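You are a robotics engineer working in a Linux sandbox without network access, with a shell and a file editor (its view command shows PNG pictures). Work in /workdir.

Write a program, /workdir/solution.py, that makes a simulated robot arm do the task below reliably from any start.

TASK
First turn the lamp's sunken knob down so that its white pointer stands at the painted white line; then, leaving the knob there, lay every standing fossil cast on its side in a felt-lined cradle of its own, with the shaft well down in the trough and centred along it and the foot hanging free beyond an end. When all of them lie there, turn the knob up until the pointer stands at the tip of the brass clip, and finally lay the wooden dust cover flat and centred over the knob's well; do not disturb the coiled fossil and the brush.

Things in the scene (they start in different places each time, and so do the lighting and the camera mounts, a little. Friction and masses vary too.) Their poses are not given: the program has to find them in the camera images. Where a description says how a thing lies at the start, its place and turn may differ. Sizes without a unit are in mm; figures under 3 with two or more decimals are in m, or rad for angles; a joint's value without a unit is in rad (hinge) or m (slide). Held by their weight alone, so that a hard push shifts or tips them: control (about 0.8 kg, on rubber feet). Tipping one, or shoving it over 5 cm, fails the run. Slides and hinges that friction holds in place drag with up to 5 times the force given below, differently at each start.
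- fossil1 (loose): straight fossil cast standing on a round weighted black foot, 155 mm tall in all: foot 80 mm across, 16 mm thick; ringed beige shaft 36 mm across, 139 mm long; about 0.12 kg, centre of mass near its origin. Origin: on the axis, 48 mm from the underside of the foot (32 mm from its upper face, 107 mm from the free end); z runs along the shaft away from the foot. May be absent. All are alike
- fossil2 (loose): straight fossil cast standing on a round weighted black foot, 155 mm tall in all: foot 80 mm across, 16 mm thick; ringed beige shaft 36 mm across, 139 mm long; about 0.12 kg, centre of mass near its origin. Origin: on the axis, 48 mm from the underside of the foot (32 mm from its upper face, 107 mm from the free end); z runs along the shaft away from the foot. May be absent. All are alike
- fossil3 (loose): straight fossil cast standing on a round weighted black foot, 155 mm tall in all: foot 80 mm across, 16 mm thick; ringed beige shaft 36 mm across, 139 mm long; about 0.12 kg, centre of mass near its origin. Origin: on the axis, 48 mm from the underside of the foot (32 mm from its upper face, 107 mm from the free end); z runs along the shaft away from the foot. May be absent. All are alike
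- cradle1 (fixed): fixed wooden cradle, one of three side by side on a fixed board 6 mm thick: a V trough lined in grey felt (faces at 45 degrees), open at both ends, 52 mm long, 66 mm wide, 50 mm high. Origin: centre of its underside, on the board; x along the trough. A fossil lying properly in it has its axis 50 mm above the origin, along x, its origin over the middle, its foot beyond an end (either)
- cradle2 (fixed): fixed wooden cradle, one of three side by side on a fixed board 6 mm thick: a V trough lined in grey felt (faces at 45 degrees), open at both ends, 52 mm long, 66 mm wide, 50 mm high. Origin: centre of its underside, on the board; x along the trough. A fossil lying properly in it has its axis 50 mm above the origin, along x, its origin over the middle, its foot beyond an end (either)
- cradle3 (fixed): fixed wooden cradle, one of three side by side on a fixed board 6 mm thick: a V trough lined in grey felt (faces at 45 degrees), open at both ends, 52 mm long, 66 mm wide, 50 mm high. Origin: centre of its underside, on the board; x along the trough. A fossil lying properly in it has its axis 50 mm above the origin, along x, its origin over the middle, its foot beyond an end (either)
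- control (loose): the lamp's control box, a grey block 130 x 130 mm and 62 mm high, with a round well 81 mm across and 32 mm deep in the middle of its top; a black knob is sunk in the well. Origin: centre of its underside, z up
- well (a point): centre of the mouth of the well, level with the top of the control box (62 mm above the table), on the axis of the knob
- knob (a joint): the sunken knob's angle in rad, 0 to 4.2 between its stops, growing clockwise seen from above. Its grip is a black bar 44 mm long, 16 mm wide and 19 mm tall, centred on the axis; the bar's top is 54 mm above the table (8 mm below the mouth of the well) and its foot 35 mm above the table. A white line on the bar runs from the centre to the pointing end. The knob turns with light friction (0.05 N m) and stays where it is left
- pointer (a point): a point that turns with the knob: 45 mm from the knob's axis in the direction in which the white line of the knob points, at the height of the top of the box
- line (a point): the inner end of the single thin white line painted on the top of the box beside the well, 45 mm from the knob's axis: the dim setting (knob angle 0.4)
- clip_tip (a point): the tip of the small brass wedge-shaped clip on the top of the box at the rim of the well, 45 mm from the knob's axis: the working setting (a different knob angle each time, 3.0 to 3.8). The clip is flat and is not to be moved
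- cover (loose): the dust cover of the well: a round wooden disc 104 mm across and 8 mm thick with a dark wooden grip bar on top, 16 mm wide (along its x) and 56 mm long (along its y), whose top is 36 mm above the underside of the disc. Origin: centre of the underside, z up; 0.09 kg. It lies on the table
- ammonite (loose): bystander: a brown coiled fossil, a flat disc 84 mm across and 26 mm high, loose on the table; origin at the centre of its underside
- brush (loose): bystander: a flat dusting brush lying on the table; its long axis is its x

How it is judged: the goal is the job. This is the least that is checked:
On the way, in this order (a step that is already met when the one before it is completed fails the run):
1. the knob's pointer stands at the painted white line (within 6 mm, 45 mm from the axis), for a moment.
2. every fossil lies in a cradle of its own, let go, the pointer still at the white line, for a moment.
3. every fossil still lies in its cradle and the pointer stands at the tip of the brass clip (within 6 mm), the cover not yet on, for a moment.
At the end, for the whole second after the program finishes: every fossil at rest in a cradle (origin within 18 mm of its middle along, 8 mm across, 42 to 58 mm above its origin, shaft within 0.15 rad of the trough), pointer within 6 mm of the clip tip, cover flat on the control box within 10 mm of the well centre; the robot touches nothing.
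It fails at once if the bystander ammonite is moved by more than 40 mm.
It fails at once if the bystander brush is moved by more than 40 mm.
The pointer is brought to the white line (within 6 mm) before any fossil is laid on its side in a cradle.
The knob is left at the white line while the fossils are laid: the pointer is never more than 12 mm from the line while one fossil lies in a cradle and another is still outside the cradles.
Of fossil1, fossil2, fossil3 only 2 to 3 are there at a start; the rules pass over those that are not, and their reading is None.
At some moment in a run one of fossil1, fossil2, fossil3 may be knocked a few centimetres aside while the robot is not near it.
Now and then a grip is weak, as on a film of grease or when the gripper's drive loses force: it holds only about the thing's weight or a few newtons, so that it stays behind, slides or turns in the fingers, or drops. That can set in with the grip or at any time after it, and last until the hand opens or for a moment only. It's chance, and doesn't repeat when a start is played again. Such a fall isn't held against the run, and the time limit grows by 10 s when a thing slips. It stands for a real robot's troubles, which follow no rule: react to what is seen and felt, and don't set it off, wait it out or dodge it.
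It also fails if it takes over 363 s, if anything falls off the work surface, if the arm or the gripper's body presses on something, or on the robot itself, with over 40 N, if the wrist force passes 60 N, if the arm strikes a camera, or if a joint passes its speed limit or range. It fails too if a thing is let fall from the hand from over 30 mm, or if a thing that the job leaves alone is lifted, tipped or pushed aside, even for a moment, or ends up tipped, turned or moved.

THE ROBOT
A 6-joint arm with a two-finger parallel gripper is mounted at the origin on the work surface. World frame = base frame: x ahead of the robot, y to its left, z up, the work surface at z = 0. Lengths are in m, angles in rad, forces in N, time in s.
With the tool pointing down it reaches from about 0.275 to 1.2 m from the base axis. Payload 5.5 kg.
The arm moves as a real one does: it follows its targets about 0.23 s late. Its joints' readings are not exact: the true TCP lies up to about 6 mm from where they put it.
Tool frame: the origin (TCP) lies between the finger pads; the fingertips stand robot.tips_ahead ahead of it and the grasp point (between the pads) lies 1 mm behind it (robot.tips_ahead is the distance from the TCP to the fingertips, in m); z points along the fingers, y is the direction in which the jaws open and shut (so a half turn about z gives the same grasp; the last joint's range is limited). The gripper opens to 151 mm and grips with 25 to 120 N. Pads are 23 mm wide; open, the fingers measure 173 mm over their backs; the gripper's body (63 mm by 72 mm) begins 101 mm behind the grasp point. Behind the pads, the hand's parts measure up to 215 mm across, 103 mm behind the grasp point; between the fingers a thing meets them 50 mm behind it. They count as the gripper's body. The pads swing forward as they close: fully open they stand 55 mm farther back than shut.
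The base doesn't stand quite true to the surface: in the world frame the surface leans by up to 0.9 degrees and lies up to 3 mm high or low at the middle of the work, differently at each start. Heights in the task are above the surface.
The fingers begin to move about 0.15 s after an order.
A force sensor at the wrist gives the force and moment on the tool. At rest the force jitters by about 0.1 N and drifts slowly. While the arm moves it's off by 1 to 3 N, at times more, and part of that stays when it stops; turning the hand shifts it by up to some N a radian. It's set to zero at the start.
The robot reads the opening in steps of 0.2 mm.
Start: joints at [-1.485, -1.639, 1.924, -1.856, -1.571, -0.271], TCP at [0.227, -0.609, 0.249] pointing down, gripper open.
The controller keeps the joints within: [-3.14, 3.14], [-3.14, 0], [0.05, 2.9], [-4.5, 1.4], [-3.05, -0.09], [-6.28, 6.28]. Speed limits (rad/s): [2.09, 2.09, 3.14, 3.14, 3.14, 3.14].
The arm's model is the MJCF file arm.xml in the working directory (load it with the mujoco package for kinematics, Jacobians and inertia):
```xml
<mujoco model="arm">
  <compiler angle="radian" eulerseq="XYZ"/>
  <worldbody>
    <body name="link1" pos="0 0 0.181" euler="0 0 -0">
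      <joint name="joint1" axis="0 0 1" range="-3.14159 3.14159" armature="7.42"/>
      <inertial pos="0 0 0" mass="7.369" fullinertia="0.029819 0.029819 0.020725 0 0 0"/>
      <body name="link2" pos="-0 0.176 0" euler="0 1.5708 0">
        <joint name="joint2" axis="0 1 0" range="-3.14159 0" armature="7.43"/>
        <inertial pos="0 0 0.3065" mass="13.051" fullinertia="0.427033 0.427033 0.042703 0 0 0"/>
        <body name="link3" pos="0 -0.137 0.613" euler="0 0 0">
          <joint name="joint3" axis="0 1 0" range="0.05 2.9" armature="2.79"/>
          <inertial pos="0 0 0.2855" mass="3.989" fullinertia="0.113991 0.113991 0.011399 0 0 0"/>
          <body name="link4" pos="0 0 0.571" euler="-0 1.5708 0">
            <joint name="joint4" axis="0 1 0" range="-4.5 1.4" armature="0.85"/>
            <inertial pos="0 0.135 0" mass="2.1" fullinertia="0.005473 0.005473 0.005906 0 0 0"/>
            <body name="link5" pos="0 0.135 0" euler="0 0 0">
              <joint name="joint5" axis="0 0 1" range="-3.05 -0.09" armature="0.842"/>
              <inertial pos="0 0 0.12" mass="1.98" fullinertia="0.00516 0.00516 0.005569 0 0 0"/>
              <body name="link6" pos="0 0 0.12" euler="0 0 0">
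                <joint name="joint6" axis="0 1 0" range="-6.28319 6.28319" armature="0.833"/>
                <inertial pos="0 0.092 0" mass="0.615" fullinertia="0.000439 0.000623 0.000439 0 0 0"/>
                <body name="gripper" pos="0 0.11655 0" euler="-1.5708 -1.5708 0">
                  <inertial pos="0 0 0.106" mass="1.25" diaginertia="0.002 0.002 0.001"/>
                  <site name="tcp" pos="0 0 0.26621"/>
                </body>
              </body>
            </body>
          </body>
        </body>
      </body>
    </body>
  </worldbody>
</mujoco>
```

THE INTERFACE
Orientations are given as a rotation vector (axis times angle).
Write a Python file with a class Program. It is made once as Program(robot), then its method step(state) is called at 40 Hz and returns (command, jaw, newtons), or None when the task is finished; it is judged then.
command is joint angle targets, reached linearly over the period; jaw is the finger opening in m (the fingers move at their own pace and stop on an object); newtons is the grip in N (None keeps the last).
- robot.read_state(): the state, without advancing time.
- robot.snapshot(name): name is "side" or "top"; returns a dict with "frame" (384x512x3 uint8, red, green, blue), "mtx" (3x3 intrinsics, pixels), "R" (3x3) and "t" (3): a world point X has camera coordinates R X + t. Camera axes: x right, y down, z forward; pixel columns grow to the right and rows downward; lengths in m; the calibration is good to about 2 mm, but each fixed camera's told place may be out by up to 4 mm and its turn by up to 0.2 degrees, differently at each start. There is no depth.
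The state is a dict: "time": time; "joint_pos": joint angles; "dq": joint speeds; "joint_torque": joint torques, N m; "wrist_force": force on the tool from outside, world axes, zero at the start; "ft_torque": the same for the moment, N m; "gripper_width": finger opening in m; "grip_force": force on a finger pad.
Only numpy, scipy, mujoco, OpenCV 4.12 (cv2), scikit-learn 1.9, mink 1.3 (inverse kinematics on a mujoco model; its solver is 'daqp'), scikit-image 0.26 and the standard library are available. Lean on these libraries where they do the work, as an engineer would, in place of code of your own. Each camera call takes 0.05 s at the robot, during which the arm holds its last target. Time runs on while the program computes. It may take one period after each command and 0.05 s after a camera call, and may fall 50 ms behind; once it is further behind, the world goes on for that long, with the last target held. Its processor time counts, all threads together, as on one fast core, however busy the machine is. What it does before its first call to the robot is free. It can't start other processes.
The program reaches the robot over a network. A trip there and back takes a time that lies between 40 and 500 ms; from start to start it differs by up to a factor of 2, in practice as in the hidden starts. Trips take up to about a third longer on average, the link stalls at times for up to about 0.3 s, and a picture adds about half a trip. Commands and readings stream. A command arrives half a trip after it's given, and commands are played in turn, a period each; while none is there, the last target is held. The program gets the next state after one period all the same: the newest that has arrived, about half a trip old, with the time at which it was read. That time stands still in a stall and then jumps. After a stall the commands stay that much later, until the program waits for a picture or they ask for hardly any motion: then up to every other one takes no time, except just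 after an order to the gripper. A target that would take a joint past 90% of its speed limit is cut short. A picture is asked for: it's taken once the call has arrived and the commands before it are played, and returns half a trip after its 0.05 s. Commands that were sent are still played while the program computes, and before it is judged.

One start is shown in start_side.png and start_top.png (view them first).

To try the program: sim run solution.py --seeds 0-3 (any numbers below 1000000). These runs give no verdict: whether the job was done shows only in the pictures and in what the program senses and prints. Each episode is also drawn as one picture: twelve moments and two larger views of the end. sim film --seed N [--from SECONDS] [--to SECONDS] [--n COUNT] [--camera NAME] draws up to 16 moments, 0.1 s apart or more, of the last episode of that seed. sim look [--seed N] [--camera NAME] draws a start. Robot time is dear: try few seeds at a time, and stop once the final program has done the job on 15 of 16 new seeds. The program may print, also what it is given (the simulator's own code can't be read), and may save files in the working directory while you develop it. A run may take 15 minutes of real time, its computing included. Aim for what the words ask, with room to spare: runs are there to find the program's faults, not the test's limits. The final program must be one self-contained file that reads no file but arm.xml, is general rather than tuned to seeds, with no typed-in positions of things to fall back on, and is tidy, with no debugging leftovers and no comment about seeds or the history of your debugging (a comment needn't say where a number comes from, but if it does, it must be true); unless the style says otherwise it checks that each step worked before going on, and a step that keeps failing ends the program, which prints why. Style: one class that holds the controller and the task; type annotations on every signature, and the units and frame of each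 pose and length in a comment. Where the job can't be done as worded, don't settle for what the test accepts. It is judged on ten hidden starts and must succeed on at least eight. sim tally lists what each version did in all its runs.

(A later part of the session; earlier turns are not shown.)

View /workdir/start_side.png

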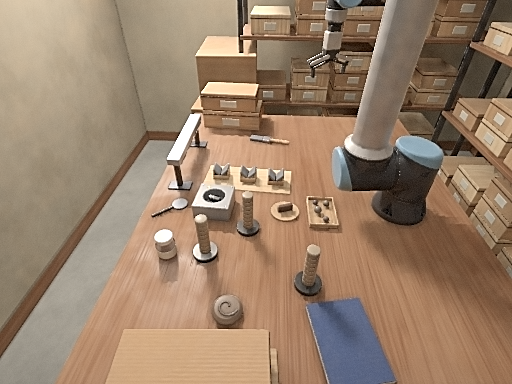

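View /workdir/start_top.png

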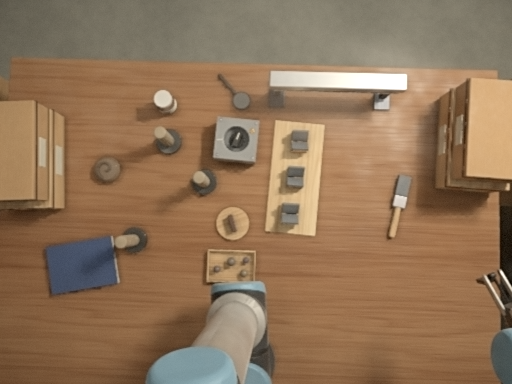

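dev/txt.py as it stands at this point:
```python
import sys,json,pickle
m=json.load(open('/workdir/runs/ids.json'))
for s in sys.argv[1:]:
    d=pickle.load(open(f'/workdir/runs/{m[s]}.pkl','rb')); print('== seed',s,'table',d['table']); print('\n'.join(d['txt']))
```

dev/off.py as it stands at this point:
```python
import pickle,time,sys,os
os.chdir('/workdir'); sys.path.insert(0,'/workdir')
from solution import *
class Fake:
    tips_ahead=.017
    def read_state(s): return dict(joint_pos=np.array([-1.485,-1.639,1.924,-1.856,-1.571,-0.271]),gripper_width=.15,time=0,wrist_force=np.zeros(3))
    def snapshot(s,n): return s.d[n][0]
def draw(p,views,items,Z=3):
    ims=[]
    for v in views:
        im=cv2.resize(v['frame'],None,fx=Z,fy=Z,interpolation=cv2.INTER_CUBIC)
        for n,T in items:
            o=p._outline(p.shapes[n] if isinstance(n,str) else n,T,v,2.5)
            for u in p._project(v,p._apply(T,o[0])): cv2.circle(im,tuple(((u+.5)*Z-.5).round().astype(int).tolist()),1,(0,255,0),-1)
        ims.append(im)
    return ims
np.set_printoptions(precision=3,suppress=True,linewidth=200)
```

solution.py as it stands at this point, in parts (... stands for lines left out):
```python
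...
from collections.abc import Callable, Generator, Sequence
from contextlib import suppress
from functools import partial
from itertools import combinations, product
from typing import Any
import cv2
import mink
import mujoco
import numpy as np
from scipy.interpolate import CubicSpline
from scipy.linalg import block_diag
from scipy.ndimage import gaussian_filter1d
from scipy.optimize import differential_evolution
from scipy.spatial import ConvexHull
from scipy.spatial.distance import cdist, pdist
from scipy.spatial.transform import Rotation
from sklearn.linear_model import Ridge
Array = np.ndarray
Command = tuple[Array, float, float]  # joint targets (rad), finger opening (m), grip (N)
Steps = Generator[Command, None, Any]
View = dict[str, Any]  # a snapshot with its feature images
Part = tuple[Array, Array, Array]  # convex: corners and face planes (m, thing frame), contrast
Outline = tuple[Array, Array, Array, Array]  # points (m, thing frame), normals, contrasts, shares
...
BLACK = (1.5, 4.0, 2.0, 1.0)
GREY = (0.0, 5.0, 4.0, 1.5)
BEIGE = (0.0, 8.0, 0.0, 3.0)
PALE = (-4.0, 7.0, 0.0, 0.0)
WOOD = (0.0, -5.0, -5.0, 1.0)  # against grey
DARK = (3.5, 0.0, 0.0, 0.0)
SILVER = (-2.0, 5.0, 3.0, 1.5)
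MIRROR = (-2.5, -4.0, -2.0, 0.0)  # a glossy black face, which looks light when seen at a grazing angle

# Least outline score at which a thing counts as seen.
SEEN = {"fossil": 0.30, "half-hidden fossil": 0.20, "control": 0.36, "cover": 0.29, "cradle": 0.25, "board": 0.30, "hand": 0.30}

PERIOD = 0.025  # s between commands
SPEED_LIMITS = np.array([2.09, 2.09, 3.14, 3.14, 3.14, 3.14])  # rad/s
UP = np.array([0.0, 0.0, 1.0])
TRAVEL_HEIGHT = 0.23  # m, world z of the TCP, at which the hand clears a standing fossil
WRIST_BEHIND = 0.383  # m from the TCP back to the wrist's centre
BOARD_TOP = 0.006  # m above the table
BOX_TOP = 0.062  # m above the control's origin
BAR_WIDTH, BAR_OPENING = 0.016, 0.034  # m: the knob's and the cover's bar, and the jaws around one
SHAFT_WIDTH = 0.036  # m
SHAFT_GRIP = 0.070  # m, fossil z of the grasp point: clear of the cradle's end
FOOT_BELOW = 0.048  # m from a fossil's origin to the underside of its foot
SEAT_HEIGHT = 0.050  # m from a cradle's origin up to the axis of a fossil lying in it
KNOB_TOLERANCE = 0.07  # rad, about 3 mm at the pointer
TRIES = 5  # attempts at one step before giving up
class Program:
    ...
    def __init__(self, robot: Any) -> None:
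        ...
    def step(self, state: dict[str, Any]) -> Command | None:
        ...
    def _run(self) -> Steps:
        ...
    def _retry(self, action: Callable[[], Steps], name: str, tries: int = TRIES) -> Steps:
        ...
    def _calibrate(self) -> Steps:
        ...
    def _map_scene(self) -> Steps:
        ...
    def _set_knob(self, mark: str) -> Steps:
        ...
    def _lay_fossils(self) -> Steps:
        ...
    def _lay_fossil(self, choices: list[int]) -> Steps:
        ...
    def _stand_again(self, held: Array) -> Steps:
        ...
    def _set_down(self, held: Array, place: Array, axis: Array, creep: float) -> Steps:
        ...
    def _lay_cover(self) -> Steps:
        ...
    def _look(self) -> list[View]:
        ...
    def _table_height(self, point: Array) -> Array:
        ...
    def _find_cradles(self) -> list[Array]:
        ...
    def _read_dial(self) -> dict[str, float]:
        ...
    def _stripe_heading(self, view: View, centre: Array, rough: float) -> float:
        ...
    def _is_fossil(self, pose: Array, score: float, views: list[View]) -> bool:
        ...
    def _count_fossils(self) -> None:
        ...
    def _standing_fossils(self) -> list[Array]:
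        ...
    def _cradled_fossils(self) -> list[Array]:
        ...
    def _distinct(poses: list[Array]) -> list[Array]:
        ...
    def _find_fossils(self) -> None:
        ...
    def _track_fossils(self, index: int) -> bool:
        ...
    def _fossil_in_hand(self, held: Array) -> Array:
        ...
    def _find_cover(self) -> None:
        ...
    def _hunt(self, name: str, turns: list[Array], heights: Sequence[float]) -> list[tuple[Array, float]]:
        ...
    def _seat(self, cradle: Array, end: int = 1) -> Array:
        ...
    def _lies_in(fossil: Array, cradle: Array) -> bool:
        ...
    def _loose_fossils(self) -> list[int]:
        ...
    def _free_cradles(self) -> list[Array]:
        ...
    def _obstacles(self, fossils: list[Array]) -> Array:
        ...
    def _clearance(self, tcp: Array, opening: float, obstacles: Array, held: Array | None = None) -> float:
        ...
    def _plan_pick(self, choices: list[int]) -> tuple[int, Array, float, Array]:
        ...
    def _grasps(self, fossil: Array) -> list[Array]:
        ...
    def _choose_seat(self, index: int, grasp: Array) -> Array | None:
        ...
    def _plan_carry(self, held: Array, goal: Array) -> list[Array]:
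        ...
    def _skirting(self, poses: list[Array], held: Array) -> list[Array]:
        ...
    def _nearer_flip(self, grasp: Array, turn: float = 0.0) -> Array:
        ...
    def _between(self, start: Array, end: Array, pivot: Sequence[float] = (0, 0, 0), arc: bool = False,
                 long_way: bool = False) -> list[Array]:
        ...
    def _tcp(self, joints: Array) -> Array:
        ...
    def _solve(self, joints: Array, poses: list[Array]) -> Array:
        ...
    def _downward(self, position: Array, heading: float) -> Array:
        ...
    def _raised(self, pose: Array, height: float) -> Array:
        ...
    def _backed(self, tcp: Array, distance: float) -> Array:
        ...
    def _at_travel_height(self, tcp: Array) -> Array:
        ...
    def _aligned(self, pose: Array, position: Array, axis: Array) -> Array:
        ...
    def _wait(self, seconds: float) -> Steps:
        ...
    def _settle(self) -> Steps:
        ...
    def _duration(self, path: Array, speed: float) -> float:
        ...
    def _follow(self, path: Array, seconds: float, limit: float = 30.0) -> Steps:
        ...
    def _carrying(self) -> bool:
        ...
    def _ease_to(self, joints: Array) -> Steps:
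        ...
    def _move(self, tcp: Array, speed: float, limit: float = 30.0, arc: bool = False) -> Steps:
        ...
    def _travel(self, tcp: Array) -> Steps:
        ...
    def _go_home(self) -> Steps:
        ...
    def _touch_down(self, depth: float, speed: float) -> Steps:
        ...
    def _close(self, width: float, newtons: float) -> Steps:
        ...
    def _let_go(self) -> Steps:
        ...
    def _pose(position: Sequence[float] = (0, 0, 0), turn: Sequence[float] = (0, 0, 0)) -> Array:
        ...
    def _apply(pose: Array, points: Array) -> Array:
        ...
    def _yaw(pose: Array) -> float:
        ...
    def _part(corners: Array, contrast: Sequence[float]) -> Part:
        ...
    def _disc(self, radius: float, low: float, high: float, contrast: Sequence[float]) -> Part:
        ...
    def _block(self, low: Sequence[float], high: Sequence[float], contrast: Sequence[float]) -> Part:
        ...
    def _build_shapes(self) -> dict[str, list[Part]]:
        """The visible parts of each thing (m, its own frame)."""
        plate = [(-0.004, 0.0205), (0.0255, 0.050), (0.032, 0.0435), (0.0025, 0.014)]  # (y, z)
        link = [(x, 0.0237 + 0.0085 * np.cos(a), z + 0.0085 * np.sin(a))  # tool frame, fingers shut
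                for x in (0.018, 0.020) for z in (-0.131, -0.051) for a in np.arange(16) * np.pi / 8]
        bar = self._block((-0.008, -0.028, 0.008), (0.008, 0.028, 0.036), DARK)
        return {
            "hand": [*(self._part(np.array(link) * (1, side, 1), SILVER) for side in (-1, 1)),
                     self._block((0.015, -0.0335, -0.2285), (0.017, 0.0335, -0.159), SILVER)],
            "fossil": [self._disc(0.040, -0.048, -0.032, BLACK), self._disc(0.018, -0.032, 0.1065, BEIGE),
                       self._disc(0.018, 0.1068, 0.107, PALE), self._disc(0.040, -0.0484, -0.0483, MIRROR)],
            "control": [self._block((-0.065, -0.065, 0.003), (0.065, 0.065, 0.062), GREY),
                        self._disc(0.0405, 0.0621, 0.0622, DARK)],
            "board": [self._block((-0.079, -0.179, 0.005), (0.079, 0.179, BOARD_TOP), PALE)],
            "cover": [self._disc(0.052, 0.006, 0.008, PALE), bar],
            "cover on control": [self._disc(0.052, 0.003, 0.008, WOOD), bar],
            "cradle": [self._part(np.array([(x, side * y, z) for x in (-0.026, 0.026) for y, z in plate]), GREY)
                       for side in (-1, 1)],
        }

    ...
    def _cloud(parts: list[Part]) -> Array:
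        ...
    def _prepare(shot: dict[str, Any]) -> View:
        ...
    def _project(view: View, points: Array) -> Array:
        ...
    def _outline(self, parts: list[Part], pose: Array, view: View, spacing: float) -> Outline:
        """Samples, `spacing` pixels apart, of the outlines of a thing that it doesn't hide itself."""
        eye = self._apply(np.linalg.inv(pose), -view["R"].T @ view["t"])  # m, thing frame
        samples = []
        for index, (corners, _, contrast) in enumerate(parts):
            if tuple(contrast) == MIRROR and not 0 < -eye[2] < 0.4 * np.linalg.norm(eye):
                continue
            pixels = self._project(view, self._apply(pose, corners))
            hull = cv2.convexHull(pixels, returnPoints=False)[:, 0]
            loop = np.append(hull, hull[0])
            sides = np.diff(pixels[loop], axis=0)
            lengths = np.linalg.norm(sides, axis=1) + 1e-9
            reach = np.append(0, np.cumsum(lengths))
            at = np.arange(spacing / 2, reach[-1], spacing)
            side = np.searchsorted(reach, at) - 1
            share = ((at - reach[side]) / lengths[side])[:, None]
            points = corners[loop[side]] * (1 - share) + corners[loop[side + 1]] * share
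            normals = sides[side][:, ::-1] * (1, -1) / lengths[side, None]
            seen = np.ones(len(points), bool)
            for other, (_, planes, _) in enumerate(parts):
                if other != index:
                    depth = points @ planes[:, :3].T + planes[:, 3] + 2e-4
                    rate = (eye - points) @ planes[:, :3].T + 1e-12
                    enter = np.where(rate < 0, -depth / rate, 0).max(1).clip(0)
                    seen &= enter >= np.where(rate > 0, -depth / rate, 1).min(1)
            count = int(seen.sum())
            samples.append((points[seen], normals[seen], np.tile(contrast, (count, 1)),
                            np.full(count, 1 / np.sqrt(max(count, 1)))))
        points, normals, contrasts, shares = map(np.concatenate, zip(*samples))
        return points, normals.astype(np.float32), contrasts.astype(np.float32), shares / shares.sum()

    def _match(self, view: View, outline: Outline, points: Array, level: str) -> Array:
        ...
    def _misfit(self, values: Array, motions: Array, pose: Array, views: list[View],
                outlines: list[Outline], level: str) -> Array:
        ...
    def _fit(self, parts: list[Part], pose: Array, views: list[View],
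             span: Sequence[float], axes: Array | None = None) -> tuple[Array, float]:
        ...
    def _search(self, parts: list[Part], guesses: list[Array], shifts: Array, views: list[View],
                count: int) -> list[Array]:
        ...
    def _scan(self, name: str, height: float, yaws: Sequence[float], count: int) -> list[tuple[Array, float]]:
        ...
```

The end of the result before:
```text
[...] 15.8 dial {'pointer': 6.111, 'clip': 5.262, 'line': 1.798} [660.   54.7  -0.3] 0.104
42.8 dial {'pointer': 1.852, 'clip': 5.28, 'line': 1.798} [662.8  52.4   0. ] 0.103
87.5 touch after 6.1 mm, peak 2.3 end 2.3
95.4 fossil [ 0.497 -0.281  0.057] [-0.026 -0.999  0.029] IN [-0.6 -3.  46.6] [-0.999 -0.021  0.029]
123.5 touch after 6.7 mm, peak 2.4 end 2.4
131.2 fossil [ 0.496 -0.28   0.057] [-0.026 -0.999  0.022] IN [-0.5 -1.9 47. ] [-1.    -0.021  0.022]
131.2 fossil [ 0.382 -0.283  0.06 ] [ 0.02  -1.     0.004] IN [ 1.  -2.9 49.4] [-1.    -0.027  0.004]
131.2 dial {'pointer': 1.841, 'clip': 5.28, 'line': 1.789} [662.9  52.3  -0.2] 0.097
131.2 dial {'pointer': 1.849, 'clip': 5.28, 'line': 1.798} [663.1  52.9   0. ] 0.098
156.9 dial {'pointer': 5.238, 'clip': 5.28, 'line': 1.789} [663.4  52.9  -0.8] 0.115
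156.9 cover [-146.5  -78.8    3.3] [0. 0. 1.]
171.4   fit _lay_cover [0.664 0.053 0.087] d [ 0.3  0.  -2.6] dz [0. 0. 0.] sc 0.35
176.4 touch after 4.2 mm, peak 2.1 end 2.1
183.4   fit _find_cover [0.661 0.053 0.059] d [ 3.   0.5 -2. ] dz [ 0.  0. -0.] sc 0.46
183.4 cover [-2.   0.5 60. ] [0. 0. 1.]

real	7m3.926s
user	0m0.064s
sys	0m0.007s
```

```bash
cd /workdir; python dev/txt.py 100 101 102 104 | grep -E "seed|in_hand|touch|closed" | cut -c1-130; python - <<'E'
import pickle,numpy as np
np.set_printoptions(precision=2,suppress=True,linewidth=200)
log=pickle.load(open('/workdir/runs/24ddd3.pkl','rb'))['log']
print(log[log[:,0]>110][::40][:,[0,1,2,3,4,5,6,13]])
E
```

```text
== seed 100 table [-0.00575394 -0.00456099  0.0009329 ]
28.3 closed 13.3 mm 40 N dF [-6.1 -1.8 10.7]
74.4 closed 32.7 mm 80 N dF [-1.3 -1.3  9.4]
80.1 look 9 _fossil_in_hand
80.1   fit _fossil_in_hand [ 0.492 -0.305  0.2  ] d [ 1.1 -8.1 -2.5] dz [0. 0. 0.] sc 0.31
80.1   fit _fossil_in_hand [ 0.487 -0.284  0.239] d [  0.5  -5.7 -12.2] dz [ 0.    -0.001  0.001] sc 0.28
82.6 look 10 _fossil_in_hand
82.6   fit _fossil_in_hand [ 0.492 -0.302  0.091] d [ 0.8 -5.1 -9.6] dz [0. 0. 0.] sc 0.24
82.6   fit _fossil_in_hand [ 0.494 -0.322  0.06 ] d [-0.8 -4.9 -2.6] dz [-0.008  0.033  0.047] sc 0.29
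89.3 touch after 45.9 mm, peak 15.3 end 3.1
107.9 closed 32.7 mm 80 N dF [-1.3 -1.1  7.8]
113.8 look 13 _fossil_in_hand
113.8   fit _fossil_in_hand [ 0.372 -0.314  0.199] d [-0.7 -4.9 -3.4] dz [0. 0. 0.] sc 0.32
113.8   fit _fossil_in_hand [ 0.372 -0.315  0.198] d [-2.  -0.6  1.6] dz [-0.     0.     0.007] sc 0.32
116.4 look 14 _fossil_in_hand
116.4   fit _fossil_in_hand [ 0.372 -0.311  0.097] d [-0.5 -1.7 -4.2] dz [0. 0. 0.] sc 0.28
116.4   fit _fossil_in_hand [ 0.374 -0.314  0.104] d [-0.6  0.2  6.7] dz [-0.002  0.006  0.038] sc 0.28
122.6 touch after 9.3 mm, peak 2.3 end 2.3
139.0 closed 13.3 mm 40 N dF [-5.4 -0.2 10. ]
182.1 closed 13.7 mm 40 N dF [-1.1  1.   8.6]
194.8 touch after 9.2 mm, peak 2.7 end 2.7
== seed 101 table [-0.00218798 -0.0159579  -0.00201642]
27.5 closed 13.3 mm 39 N dF [-5.1  3.  10.7]
53.5 closed 32.5 mm 81 N dF [-1.3 -1.6  8. ]
58.9 look 7 _fossil_in_hand
58.9   fit _fossil_in_hand [ 0.54  -0.222  0.193] d [ 0.5 -6.4 -9.4] dz [0. 0. 0.] sc 0.34
58.9   fit _fossil_in_hand [ 0.539 -0.227  0.201] d [-0.2 -2.6 -2.8] dz [-0.     0.021  0.103] sc 0.38
61.2 look 8 _fossil_in_hand
61.2   fit _fossil_in_hand [ 0.539 -0.215  0.095] d [-0.1  0.3 -6.1] dz [0. 0. 0.] sc 0.28
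61.2   fit _fossil_in_hand [ 0.538 -0.21   0.102] d [-1.  -2.9 -0.4] dz [ 0.    -0.006  0.049] sc 0.33
70.1 touch after 20.0 mm, peak 0.2 end -0.0
87.8 closed 32.5 mm 81 N dF [-0.7 -1.   6.1]
94.6 look 11 _fossil_in_hand
94.6   fit _fossil_in_hand [ 0.423 -0.201  0.197] d [-1.9 -8.6 -5.8] dz [0. 0. 0.] sc 0.35
94.6   fit _fossil_in_hand [ 0.423 -0.204  0.195] d [-1.5 -6.2 -3.9] dz [0.    0.002 0.064] sc 0.37
97.2 look 12 _fossil_in_hand
97.2   fit _fossil_in_hand [ 0.425 -0.193  0.091] d [  0.1  -0.8 -10.3] dz [0. 0. 0.] sc 0.28
97.2   fit _fossil_in_hand [ 0.426 -0.19   0.177] d [ 1.5  3.8 11.6] dz [ 0.003  0.037 -0.038] sc 0.32
98.7 look 13 _fossil_in_hand
98.7   fit _fossil_in_hand [ 0.425 -0.191  0.101] d [ 0.1  1.  -0.7] dz [0. 0. 0.] sc 0.28
98.7   fit _fossil_in_hand [ 0.424 -0.185  0.107] d [-1.  -2.1  4.9] dz [-0.    -0.005  0.041] sc 0.34
107.8 touch after 20.0 mm, peak 0.2 end -0.1
125.4 closed 13.3 mm 39 N dF [-9.1 -1.1 14.1]
153.8 closed 13.7 mm 40 N dF [-1.5  0.2  7.2]
162.3 touch after 3.0 mm, peak 2.7 end 2.7
== seed 102 table [-0.00748286 -0.00176264  0.00077008]
28.5 closed 13.3 mm 40 N dF [-6.1  2.  10.9]
54.4 closed 32.5 mm 80 N dF [-0.2 -2.6 10.9]
60.1 look 7 _fossil_in_hand
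60.1   fit _fossil_in_hand [ 0.454 -0.312  0.195] d [ 0.9 -9.9 -7.5] dz [0. 0. 0.] sc 0.30
60.1   fit _fossil_in_hand [ 0.454 -0.312  0.197] d [-1.7  0.1  3.2] dz [-0.001  0.006  0.037] sc 0.35
62.6 look 8 _fossil_in_hand
62.6   fit _fossil_in_hand [ 0.451 -0.298  0.09 ] d [-1.6  4.  -8.9] dz [0. 0. 0.] sc 0.27
62.6   fit _fossil_in_hand [ 0.453 -0.302  0.108] d [-0.1  3.  16.4] dz [-0.01   0.047  0.124] sc 0.35
69.9 touch after 53.0 mm, peak 12.8 end 2.9
88.1 closed 32.7 mm 80 N dF [-0.4 -2.1  9.3]
93.7 look 11 _fossil_in_hand
93.7   fit _fossil_in_hand [ 0.337 -0.328  0.195] d [-3.1 -4.  -7.2] dz [0. 0. 0.] sc 0.29
93.7   fit _fossil_in_hand [ 0.337 -0.302  0.212] d [2.  2.9 8.2] dz [-0.004  0.014  0.168] sc 0.29
96.2 look 12 _fossil_in_hand
96.2   fit _fossil_in_hand [ 0.34  -0.324  0.096] d [ 0.4  0.5 -3.6] dz [0. 0. 0.] sc 0.25
96.2   fit _fossil_in_hand [ 0.342 -0.337  0.079] d [-1.7  3.3  6.4] dz [ 0.023 -0.084 -0.156] sc 0.28
105.3 touch after 18.1 mm, peak 2.2 end 2.2
121.9 closed 13.5 mm 39 N dF [-11.7  -1.8  16. ]
== seed 104 table [-0.00645489 -0.00535103 -0.00141754]
28.3 closed 13.7 mm 39 N dF [-5.2  5.  12.2]
54.6 closed 32.5 mm 80 N dF [-1.8 -1.4 12. ]
60.2 look 7 _fossil_in_hand
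60.2   fit _fossil_in_hand [ 0.632 -0.283  0.195] d [ 1.5  4.  -7.1] dz [0. 0. 0.] sc 0.36
60.2   fit _fossil_in_hand [ 0.631 -0.284  0.195] d [ 1.3 -0.9 -3.1] dz [0.    0.    0.005] sc 0.37
62.7 look 8 _fossil_in_hand
62.7   fit _fossil_in_hand [ 0.629 -0.29   0.098] d [-0.9 -2.9 -0.5] dz [0. 0. 0.] sc 0.34
62.7   fit _fossil_in_hand [ 0.632 -0.299  0.105] d [ 2.4  1.2 15.5] dz [0.    0.006 0.018] sc 0.44
86.5 closed 32.5 mm 80 N dF [-1.3 -2.  12.5]
92.4 look 11 _fossil_in_hand
92.4   fit _fossil_in_hand [ 0.519 -0.292  0.194] d [-0.1 -2.8 -8.6] dz [0. 0. 0.] sc 0.34
92.4   fit _fossil_in_hand [ 0.52  -0.297  0.209] d [ 2.1  2.8 13.9] dz [0.004 0.03  0.083] sc 0.40
97.2 look 12 _fossil_in_hand
97.2   fit _fossil_in_hand [0.499 0.154 0.139] d [-0.7 -4.7 -8.1] dz [0. 0. 0.] sc 0.25
97.2   fit _fossil_in_hand [0.499 0.152 0.126] d [-0.9 -7.5 -4.2] dz [-0.024 -0.19  -0.049] sc 0.38
99.4 look 13 _fossil_in_hand
99.4   fit _fossil_in_hand [0.5   0.163 0.105] d [ 0.7  4.1 11.6] dz [0. 0. 0.] sc 0.38
99.4   fit _fossil_in_hand [0.5   0.166 0.105] d [-0.4  2.6  7.1] dz [-0.005 -0.039 -0.001] sc 0.41
101.1 look 14 _fossil_in_hand
101.1   fit _fossil_in_hand [0.499 0.16  0.091] d [-0.5  0.8 -2.7] dz [0. 0. 0.] sc 0.38
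101.1   fit _fossil_in_hand [0.499 0.162 0.093] d [-0.1  4.4  9.9] dz [-0.005 -0.043 -0.001] sc 0.40
109.7 touch after 12.7 mm, peak 3.5 end 3.5
130.8 closed 32.5 mm 80 N dF [-2.2 -1.2 11.7]
136.2 look 17 _fossil_in_hand
136.2   fit _fossil_in_hand [ 0.52  -0.286  0.196] d [ 0.8  3.1 -6.7] dz [0. 0. 0.] sc 0.34
136.2   fit _fossil_in_hand [ 0.52  -0.295  0.208] d [ 1.4  4.5 13.4] dz [0.004 0.036 0.098] sc 0.39
141.0 look 18 _fossil_in_hand
141.0   fit _fossil_in_hand [0.499 0.154 0.138] d [-0.1 -5.  -7.5] dz [0. 0. 0.] sc 0.24
141.0   fit _fossil_in_hand [0.503 0.179 0.149] d [ 0.4 -6.5 -5.9] dz [-0.007 -0.056 -0.041] sc 0.35
143.6 look 19 _fossil_in_hand
143.6   fit _fossil_in_hand [0.5   0.162 0.078] d [  0.8   3.5 -15.1] dz [0. 0. 0.] sc 0.20
143.6   fit _fossil_in_hand [0.496 0.139 0.062] d [-0.2  2.5  1.1] dz [ 0.012  0.091 -0.018] sc 0.30
145.7 look 20 _fossil_in_hand
145.7   fit _fossil_in_hand [0.498 0.149 0.102] d [-1.2 -9.8  8.8] dz [0. 0. 0.] sc 0.32
145.7   fit _fossil_in_hand [0.498 0.146 0.109] d [-0.3 -3.3  3.9] dz [ 0.005  0.042 -0.001] sc 0.35
157.6 touch after 19.9 mm, peak 0.3 end -0.1
179.8 closed 32.5 mm 80 N dF [-2.2 -1.3 12.2]
185.4 look 23 _fossil_in_hand
185.4   fit _fossil_in_hand [ 0.52  -0.283  0.2  ] d [ 0.7  6.3 -2.6] dz [0. 0. 0.] sc 0.34
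185.4   fit _fossil_in_hand [ 0.518 -0.295  0.209] d [-0.2  4.7 13.6] dz [0.008 0.065 0.161] sc 0.38
190.0 look 24 _fossil_in_hand
190.0   fit _fossil_in_hand [0.499 0.145 0.14 ] d [ -0.1 -13.9  -8.4] dz [0. 0. 0.] sc 0.21
190.0   fit _fossil_in_hand [0.5   0.188 0.167] d [-4.5 -8.7 -5. ] dz [0.018 0.14  0.08 ] sc 0.23
192.1 look 25 _fossil_in_hand
192.1   fit _fossil_in_hand [0.5   0.162 0.095] d [0.8 3.1 2.2] dz [0. 0. 0.] sc 0.23
192.1   fit _fossil_in_hand [0.503 0.178 0.098] d [-0.1 -7.1 -7. ] dz [0.003 0.023 0.015] sc 0.35
197.7 touch after 33.4 mm, peak 35.6 end 1.6
217.9 closed 32.5 mm 80 N dF [-2.1 -0.8 11.6]
223.3 look 28 _fossil_in_hand
223.3   fit _fossil_in_hand [ 0.52  -0.286  0.196] d [ 0.7  3.8 -6.7] dz [0. 0. 0.] sc 0.34
223.3   fit _fossil_in_hand [ 0.518 -0.303  0.196] d [ 0.4 -3.5  1.5] dz [-0.004 -0.031 -0.133] sc 0.36
225.8 look 29 _fossil_in_hand
225.8   fit _fossil_in_hand [ 0.519 -0.297  0.091] d [-0.5 -7.5 -6.8] dz [0. 0. 0.] sc 0.29
225.8   fit _fossil_in_hand [ 0.518 -0.3    0.105] d [-0.2  1.8 15.8] dz [-0.    -0.003 -0.009] sc 0.37
227.9 look 30 _fossil_in_hand
227.9   fit _fossil_in_hand [ 0.519 -0.283  0.104] d [-0.4  6.9  5.7] dz [0. 0. 0.] sc 0.32
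227.9   fit _fossil_in_hand [ 0.52  -0.278  0.096] d [ -1.   -0.3 -14.3] dz [-0.003 -0.022  0.082] sc 0.39
249.5 closed 32.7 mm 80 N dF [-1.2 -0.7  7.5]
255.0 look 33 _fossil_in_hand
255.0   fit _fossil_in_hand [ 0.408 -0.261  0.203] d [2.3 2.5 0.4] dz [0. 0. 0.] sc 0.34
255.0   fit _fossil_in_hand [ 0.406 -0.263  0.2  ] d [ 0.7  1.6 -0.5] dz [0.    0.    0.011] sc 0.34
257.6 look 34 _fossil_in_hand
257.6   fit _fossil_in_hand [ 0.403 -0.269  0.082] d [ -2.2  -4.9 -15.9] dz [0. 0. 0.] sc 0.31
257.6   fit _fossil_in_hand [ 0.401 -0.275  0.101] d [-2.5 -1.5 11.3] dz [0.003 0.02  0.058] sc 0.36
260.7 touch after 10.4 mm, peak 5.1 end 1.7
303.2 closed 32.4 mm 81 N dF [1.2 0.5 4.5]
307.0 look 37 _fossil_in_hand
307.0   fit _fossil_in_hand [ 0.406 -0.255  0.2  ] d [0.5 8.9 3.7] dz [0. 0. 0.] sc 0.40
307.0   fit _fossil_in_hand [ 0.406 -0.261  0.196] d [-0.5 -4.1 -2. ] dz [0.    0.003 0.077] sc 0.42
309.6 look 38 _fossil_in_hand
309.6   fit _fossil_in_hand [ 0.405 -0.266  0.094] d [-0.4 -2.5 -4.5] dz [0. 0. 0.] sc 0.30
309.6   fit _fossil_in_hand [ 0.406 -0.264  0.094] d [1.  4.4 4.4] dz [ 0.     0.004 -0.084] sc 0.35
315.9 touch after 9.4 mm, peak 2.4 end 2.4
332.2 closed 13.5 mm 39 N dF [-9.2  0.8 14.1]
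357.8 closed 13.8 mm 40 N dF [-1.1  0.5  8.2]
367.7 touch after 5.3 mm, peak 2.3 end 2.3
[[110.01  -1.21  -1.42   1.73  -1.27  -1.51   3.23   0.06]
 [111.    -1.39  -1.58   1.85  -1.67  -1.58   2.99   0.06]
 [113.49  -1.48  -1.64   1.92  -1.86  -1.57   2.87   0.06]
 [114.5   -1.03  -1.64   1.93  -1.87  -1.57   3.27   0.03]
 [115.49  -0.35  -1.63   1.95  -1.89  -1.57   3.87   0.03]
 [116.49  -0.23  -1.63   1.95  -1.89  -1.57   3.97   0.03]
 [117.47  -0.23  -1.55   2.08  -2.1   -1.57   3.97   0.03]
 [118.5   -0.23  -1.51   2.12  -2.18  -1.57   3.97   0.03]
 [119.49  -0.23  -1.5    2.13  -2.2   -1.57   3.97   0.03]
 [120.48  -0.23  -1.48   2.15  -2.24  -1.57   3.97   0.03]
 [121.47  -0.23  -1.48   2.15  -2.24  -1.57   3.97   0.02]
 [122.48  -0.23  -1.48   2.15  -2.24  -1.57   3.99   0.01]
 [123.48  -0.23  -1.48   2.15  -2.24  -1.57   4.47   0.01]
 [124.49  -0.23  -1.48   2.15  -2.24  -1.57   5.41   0.01]
 [125.48  -0.23  -1.48   2.15  -2.25  -1.57   6.25   0.01]
 [126.49  -0.23  -1.48   2.15  -2.25  -1.57   6.28   0.01]
 [127.5   -0.23  -1.48   2.15  -2.25  -1.57   6.28   0.01]
 [128.47  -0.23  -1.48   2.15  -2.25  -1.57   6.28   0.01]
 [129.47  -0.23  -1.48   2.15  -2.25  -1.57   6.28   0.01]
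 [130.49  -0.23  -1.48   2.15  -2.25  -1.57   6.28   0.01]
 [131.48  -0.23  -1.48   2.15  -2.24  -1.57   6.28   0.03]]
```

```bash
cd /workdir; cat > dev/mk.py <<'E'
from off import *
import json,re
m=json.load(open('runs/ids.json')); p=Program(Fake()); D=[]
num=lambda t:[np.array(x.split(),float) for x in re.findall(r'\[(.*?)\]',t)]
for s,i in m.items():
    d=pickle.load(open(f'runs/{i}.pkl','rb')); log=d['log']; tx=d['txt']; at=lambda t:log[min(len(log)-1,np.searchsorted(log[:,0],float(t.split()[0])-.05))]
    for n,t in enumerate(tx):
        if not('closed 32' in t): continue
        prev=[num(x) for x in tx[:n] if re.match(r'\S+ fossil ',x)]; g=p._tcp(at(t)[15:21])
        pv=min(prev[-3:],key=lambda a:np.linalg.norm(a[0][:2]-g[:2,3]))
        if pv[1][2]<.99 or np.linalg.norm(pv[0][:2]-g[:2,3])>.01: continue
        held=np.linalg.inv(g)@p._pose(pv[0])
        for x in tx[n+1:]:
            if 'closed' in x: break
            if 'look' in x and '_in_hand' in x:
                tcp=p._tcp(at(x)[15:21]); T=tcp@held
                c=min(d['cradles'],key=lambda c:np.linalg.norm(c[:2,3]-T[:2,3]))
                if np.linalg.norm(c[:2,3]-T[:2,3])>.04: continue
                j=np.searchsorted(log[:,0],float(x.split()[0])); j2=j+np.argmax(log[j:,21]>0); truth=None
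                nxt=[y for y in tx if float(y.split()[0])>log[j2,0]-3.5]; tch=[y for y in nxt if 'touch' in y and float(y.split()[0])<log[j2,0]+.5]
                ly=[num(y) for y in nxt if ' IN ' in y and float(y.split()[0])<log[j2,0]+12 and np.linalg.norm(num(y)[0][:2]-c[:2,3])<.03]
                if tch and ly and 1.5<float(tch[0].split('peak')[1].split()[0])<4:
                    rel=p._tcp(log[j2,15:21]); truth=p._apply(tcp@np.linalg.inv(rel),ly[0][0])
                D.append(dict(s=s,k=int(x.split()[2]),i=i,tcp=tcp,held=held,truth=truth,c=c))
pickle.dump(D,open('data/D.pkl','wb'))
for e in D: print(e['s'],e['k'],round(e['tcp'][2,3],2),None if e['truth'] is None else ((e['truth']-(e['tcp']@e['held'])[:3,3])*1e3).round(1))
ims=[]
for e in D:
    if (e['s'],e['k']) in(('100',10),('101',8),('101',12),('102',8),('104',8),('104',11),('104',29),('104',34),('102',12),('100',9)):
        V=[p._prepare(v) for v in pickle.load(open(f"runs/{e['i']}_{e['k']}.pkl",'rb'))]; T=e['tcp']@e['held']
        ims.append(np.vstack([cv2.getRectSubPix(im,(400,300),tuple((p._project(v,p._apply(T,(.03-.02*j)*UP))*6).tolist())) for j,(v,im) in enumerate(zip(V,draw(p,V,[('fossil',T)],6)))]))
cv2.imwrite('pics/t.png',np.vstack([np.hstack(ims[:5]),np.hstack(ims[5:10])])[...,::-1])
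E
python dev/mk.py | paste - - -
```

View /workdir/pics/t.png

```text
0 7 0.1 None	0 10 0.1 [-0.6  0.6 -5.6]	0 13 0.1 [-2.   2.4 -3.6]
1 9 0.1 None	2 7 0.09 [ 2.9 -4.3 -7.1]	2 10 0.09 [ 2.3 -4.3 -5.9]
2 13 0.09 [ 0.7 -3.8 -2.7]	3 7 0.09 [ 2.  -9.2 -8.3]	3 10 0.09 [-1.2 -5.3 -2.9]
4 7 0.1 [-0.5 -3.4 -8.9]	4 10 0.1 [ 1.4 -3.2 -4.2]	5 7 0.09 [ 2.2 -5.9 -5.8]
5 10 0.09 [-0.2 -3.5 -7. ]	7 6 0.2 None	7 12 0.2 [-0.6 -4.8 -7.5]
7 13 0.1 [-0.6 -4.8 -7.5]	8 12 0.2 [-3.6 -1.2 -3.3]	8 13 0.1 [-3.6 -1.2 -3.3]
8 14 0.11 [-3.6 -1.2 -3.3]	9 6 0.2 None	9 11 0.2 [-1.2  0.9 -4.3]
9 12 0.1 [-1.2  0.9 -4.3]	10 7 0.2 [-3.  -2.9 -6.7]	10 8 0.1 [-3.  -2.9 -6.7]
11 6 0.2 [-0.5  1.8  7.2]	11 7 0.1 [-0.5  1.8  7.2]	100 9 0.2 None
100 10 0.1 None	100 13 0.2 [-4.3 -5.2 -6. ]	100 14 0.1 [-4.3 -5.2 -6. ]
101 7 0.2 None	101 8 0.11 None	101 11 0.2 None
101 12 0.1 None	101 13 0.11 None	102 7 0.2 None
102 8 0.1 None	102 11 0.2 [-0.7 -2.9 -5.3]	102 12 0.1 [-0.7 -2.9 -5.3]
103 7 0.2 [-0.1  0.  -2.9]	103 8 0.1 [-0.1  0.  -2.9]	103 11 0.2 [ 2.2 -3.  -4.5]
103 12 0.1 [ 2.2 -3.  -4.5]	104 7 0.2 None	104 8 0.1 None
104 11 0.2 None	104 17 0.2 None	104 23 0.2 None
104 28 0.2 None	104 29 0.1 None	104 30 0.08 None
104 33 0.2 None	104 34 0.1 None	105 9 0.2 [ 0.3 -3.8 -4.1]
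105 10 0.1 [ 0.3 -3.8 -4.1]	105 13 0.2 [ 1.2 -0.3 -3.6]	105 14 0.11 [ 1.2 -0.3 -3.6]
105 15 0.11 [ 1.2 -0.3 -3.6]
```

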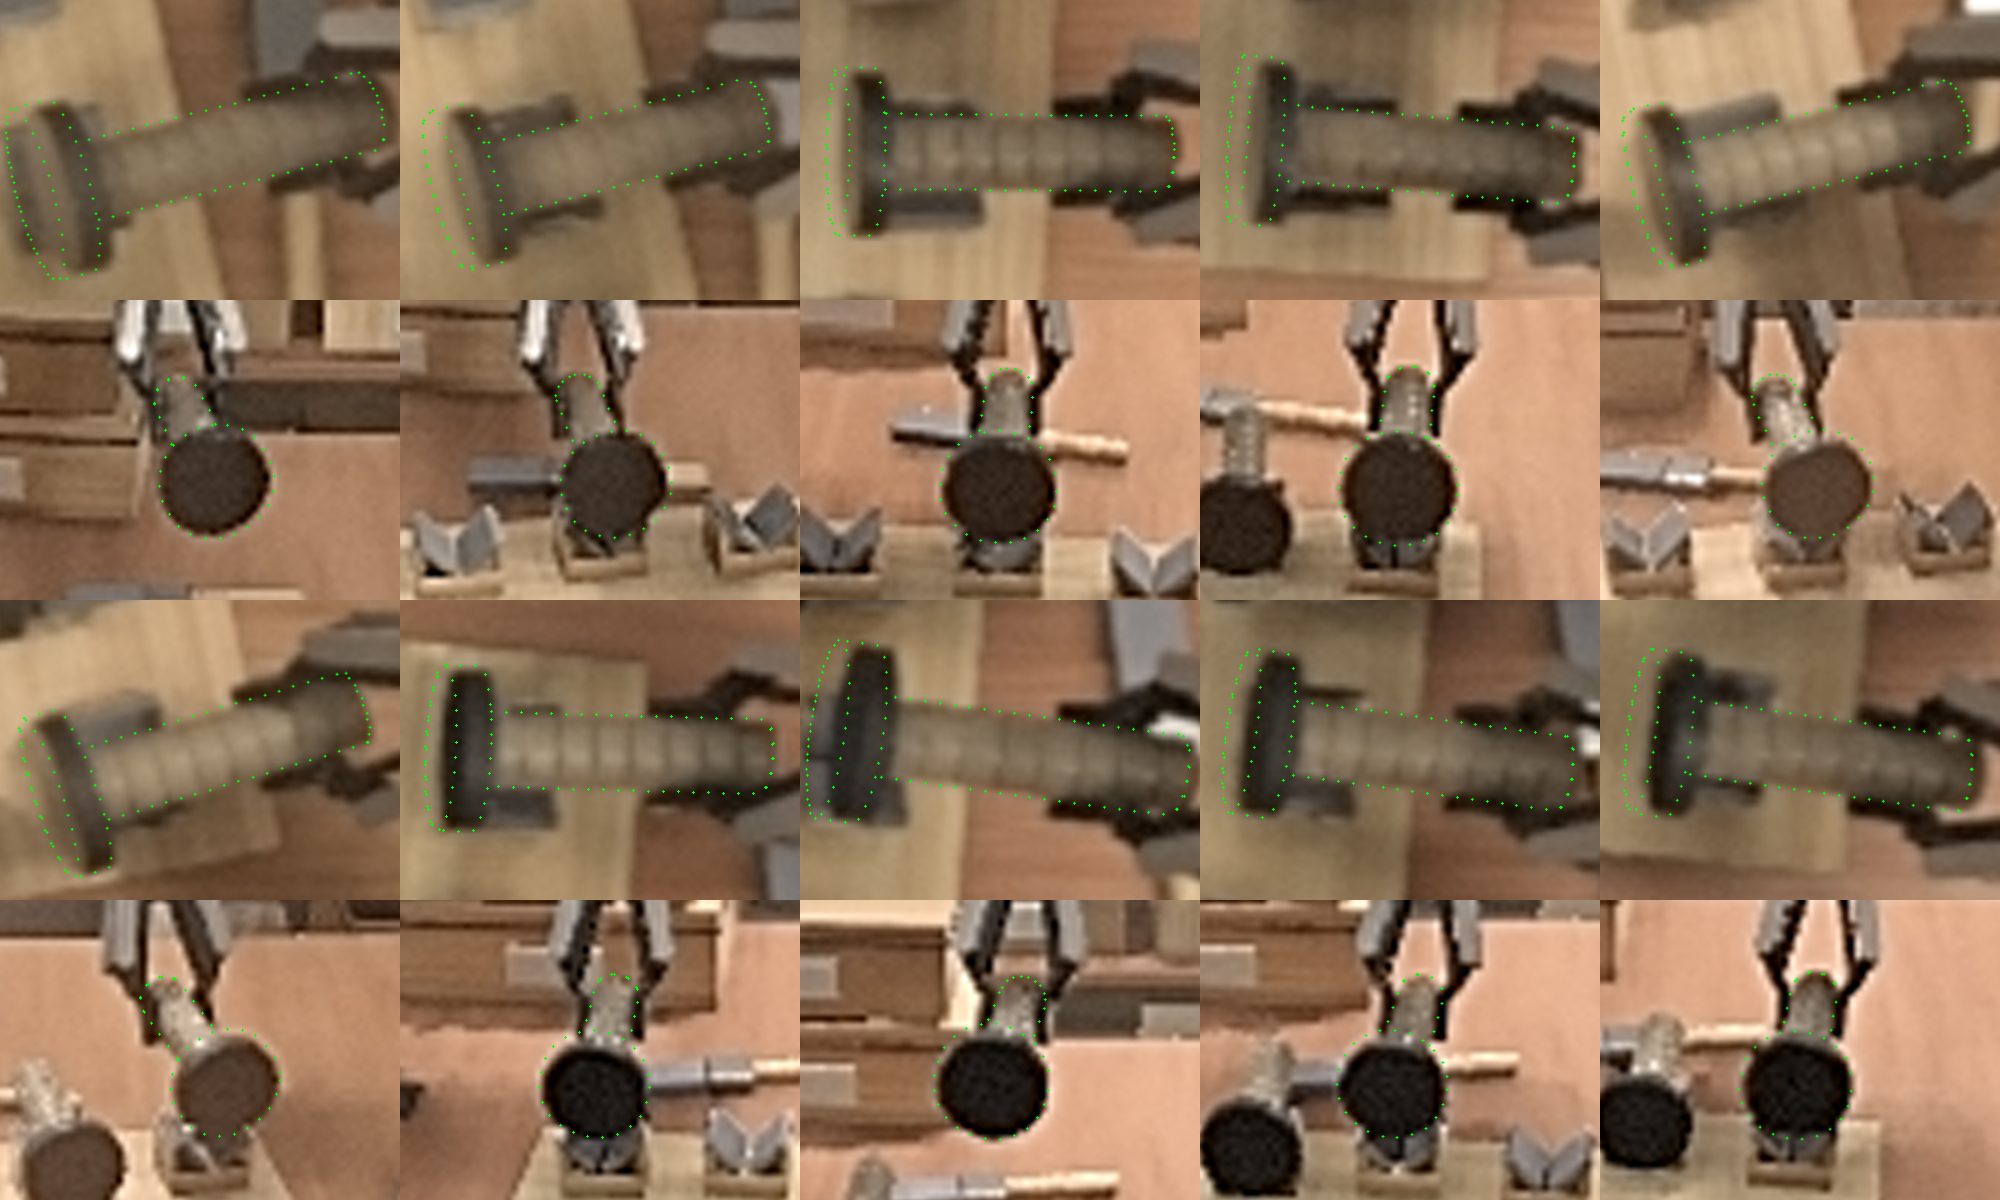

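```bash
cd /workdir; cp solution.py dev/sol_prev.py; python - <<'E'
s=open('solution.py').read()
def rep(a,b):
    global s
    assert s.count(a)==1,a
    s=s.replace(a,b)
def sect(a,b,new):
    global s
    i=s.index(a); j=s.index(b,i); s=s[:i]+new+s[j:]
rep('''MIRROR = (-2.5, -4.0, -2.0, 0.0)  # a glossy black face, which looks light when seen at a grazing angle\n''','''CREASE = (0.0, 0.0, 0.0, 2.5)  # between two faces of a glossy part: only the near half shows, if at all\n''')
rep("-0.0483, MIRROR)","-0.0483, CREASE)")
rep('''            if tuple(contrast) == MIRROR and not 0 < -eye[2] < 0.4 * np.linalg.norm(eye):
                continue
''','')
rep('''            seen = np.ones(len(points), bool)
''','''            seen = points[:, :2] @ eye[:2] > 0 if tuple(contrast) == CREASE else np.ones(len(points), bool)
''')
rep("        samples = []\n","        samples, total = [], 0.0\n")
rep('''            samples.append((points[seen]''','''            total += np.sqrt(count) * (tuple(contrast) != CREASE)
            samples.append((points[seen]''')
rep("shares / shares.sum()","shares / total")
open('solution.py','w').write(s)
E
cat > dev/t22.py <<'E'
from off import *
import json,re,solution,multiprocessing as mp
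import sol_prev
m=json.load(open('runs/ids.json'))
D=pickle.load(open('data/D.pkl','rb'))
def one(e):
    p=Program(Fake()); q=sol_prev.Program(Fake()); d=pickle.load(open(f"runs/{e['i']}.pkl",'rb')); log=d['log']; tx=d['txt']; c=e['c']
    L=lambda k:[p._prepare(v) for v in pickle.load(open(f"runs/{e['i']}_{k}.pkl",'rb'))]
    n=[j for j,t in enumerate(tx) if f" look {e['k']} " in t][0]; j=np.searchsorted(log[:,0],float(tx[n].split()[0])); j2=j+np.argmax(log[j:,21]>0)
    k=[int(t.split()[2]) for t in tx[n:] if 'look' in t and '_go_home' in t][0]
    K=np.linalg.inv(c)@p._tcp(log[j2,15:21])@e['held']; V=L(k); S=p.shapes['fossil']; o=[]
    for pp,sh in((q,q.shapes['fossil']),(p,S[:3]),(p,S),(p,S[:3]+[(S[3][0],S[3][1],S[3][2])])):
        F,sc=pp._fit(sh,p._seat(c),V,(0.018, 0.006, 0.008, 0, 0.12, 0.12) if len(o)<9 else (.018,.006,.008,0,0,.12),c); f=np.linalg.inv(c)@F; o+=[(f-K)[0,3]*1e3,f[2,3]*1e3,sc]
    V=L(e['k']); T=e['tcp']@e['held']; F,sc=p._fit(S,T,V[:1],(.008,.004,0,0,0,0),c); o+=[((F-T)[:3,3]@c[:3,0])*1e3,K[2,3]*1e3]
    return o
E=[e for e in D if e['truth'] is not None and e['tcp'][2,3]<.15 and e['s']!='11']
R=np.array(mp.Pool(4).map(one,E)); np.set_printoptions(precision=2)
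for e,r in zip(E,R): print(e['s'],r)
print(R.mean(0));print(R.std(0)); print('topfit resid',np.mean(R[:,9]-R[:,12]),np.std(R[:,9]-R[:,12]))
E
OMP_NUM_THREADS=1 python dev/t22.py
```

```text
0 [ 1.04 45.28  0.42  0.2  45.02  0.46  1.38 47.43  0.58  0.65 46.47  0.55  2.44 50.73]
0 [ 2.64 47.3   0.43  3.11 47.26  0.47  2.82 48.97  0.59  0.94 47.99  0.58  1.06 50.58]
2 [-4.54 47.28  0.44 -5.26 46.71  0.49 -4.37 48.95  0.61 -5.78 45.67  0.6  -3.06 53.93]
2 [-4.27 45.99  0.39 -4.53 46.5   0.44 -3.82 48.08  0.56 -4.03 48.06  0.56 -3.23 53.81]
2 [-1.27 50.08  0.4  -1.64 49.49  0.44 -2.72 48.78  0.57 -3.71 48.01  0.56 -3.3  51.72]
3 [-7.08 49.64  0.36 -6.89 50.02  0.41 -6.47 51.75  0.52 -6.44 53.47  0.51 -6.35 59.11]
3 [ -5.55  50.11   0.37 -26.52  38.95   0.39  -5.43  52.44   0.53  -6.38  49.5    0.52  -6.68  52.98]
4 [ 1.8  47.73  0.37 -2.73 44.34  0.41  0.87 48.11  0.53 -1.47 48.9   0.51 -1.71 54.07]
4 [-2.54 46.49  0.4  -3.96 45.39  0.45 -3.08 46.62  0.56 -3.71 46.49  0.54 -2.89 50.98]
5 [-5.76 49.21  0.43 -5.66 48.33  0.47 -5.5  50.97  0.6  -6.57 47.88  0.58  1.15 54.76]
5 [-1.06 48.5   0.44 -3.33 46.58  0.47 -1.92 47.59  0.6  -2.93 47.32  0.59 -0.11 53.78]
7 [-4.4  47.89  0.39 -5.19 47.46  0.43 -4.38 51.24  0.55 -4.83 48.96  0.56 -3.07 55.46]
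8 [-1.15 48.55  0.33 -3.54 46.94  0.36 -3.6  47.49  0.47 -3.97 48.13  0.47 -3.42 51.52]
8 [-1.15 48.55  0.33 -3.54 46.94  0.36 -3.6  47.49  0.47 -3.97 48.13  0.47 -4.41 51.52]
9 [ 0.69 46.32  0.38  0.3  46.28  0.43  1.58 51.17  0.53  0.89 48.33  0.53  2.94 50.28]
10 [-3.46 46.41  0.37 -6.21 41.54  0.42 -4.8  46.63  0.53 -4.76 46.2   0.52 -1.36 53.35]
100 [-4.3  48.38  0.33 -5.42 48.06  0.37 -5.25 49.45  0.5  -5.79 48.76  0.48 -5.06 54.23]
102 [-2.71 44.06  0.3  -5.3  43.05  0.34 -2.62 46.37  0.44 -3.81 45.38  0.44 -2.97 49.14]
103 [ 0.42 45.45  0.4  -1.44 44.69  0.44 -0.39 44.42  0.58 -2.3  42.15  0.57  1.08 48.36]
103 [-2.84 44.63  0.4  -1.48 44.66  0.44 -2.72 44.97  0.57 -3.15 44.93  0.57 -2.95 48.94]
105 [-3.31 46.59  0.37 -3.51 45.88  0.43 -2.74 49.66  0.54 -2.71 49.5   0.54 -1.1  51.02]
105 [ 0.11 49.44  0.37 -0.29 48.79  0.41  0.6  51.7   0.54 -1.32 50.18  0.53 -0.77 53.56]
105 [ 0.11 49.44  0.37 -0.29 48.79  0.41  0.6  51.7   0.54 -1.32 50.18  0.53 -1.66 53.56]
[-2.11 47.54  0.38 -4.05 46.16  0.42 -2.42 48.78  0.54 -3.32 47.85  0.54 -1.97 52.5 ]
[2.56 1.73 0.04 5.38 2.52 0.04 2.58 2.22 0.04 2.21 2.19 0.04 2.52 2.39]
topfit resid -1.3500479219146237 1.7818048581693275
```

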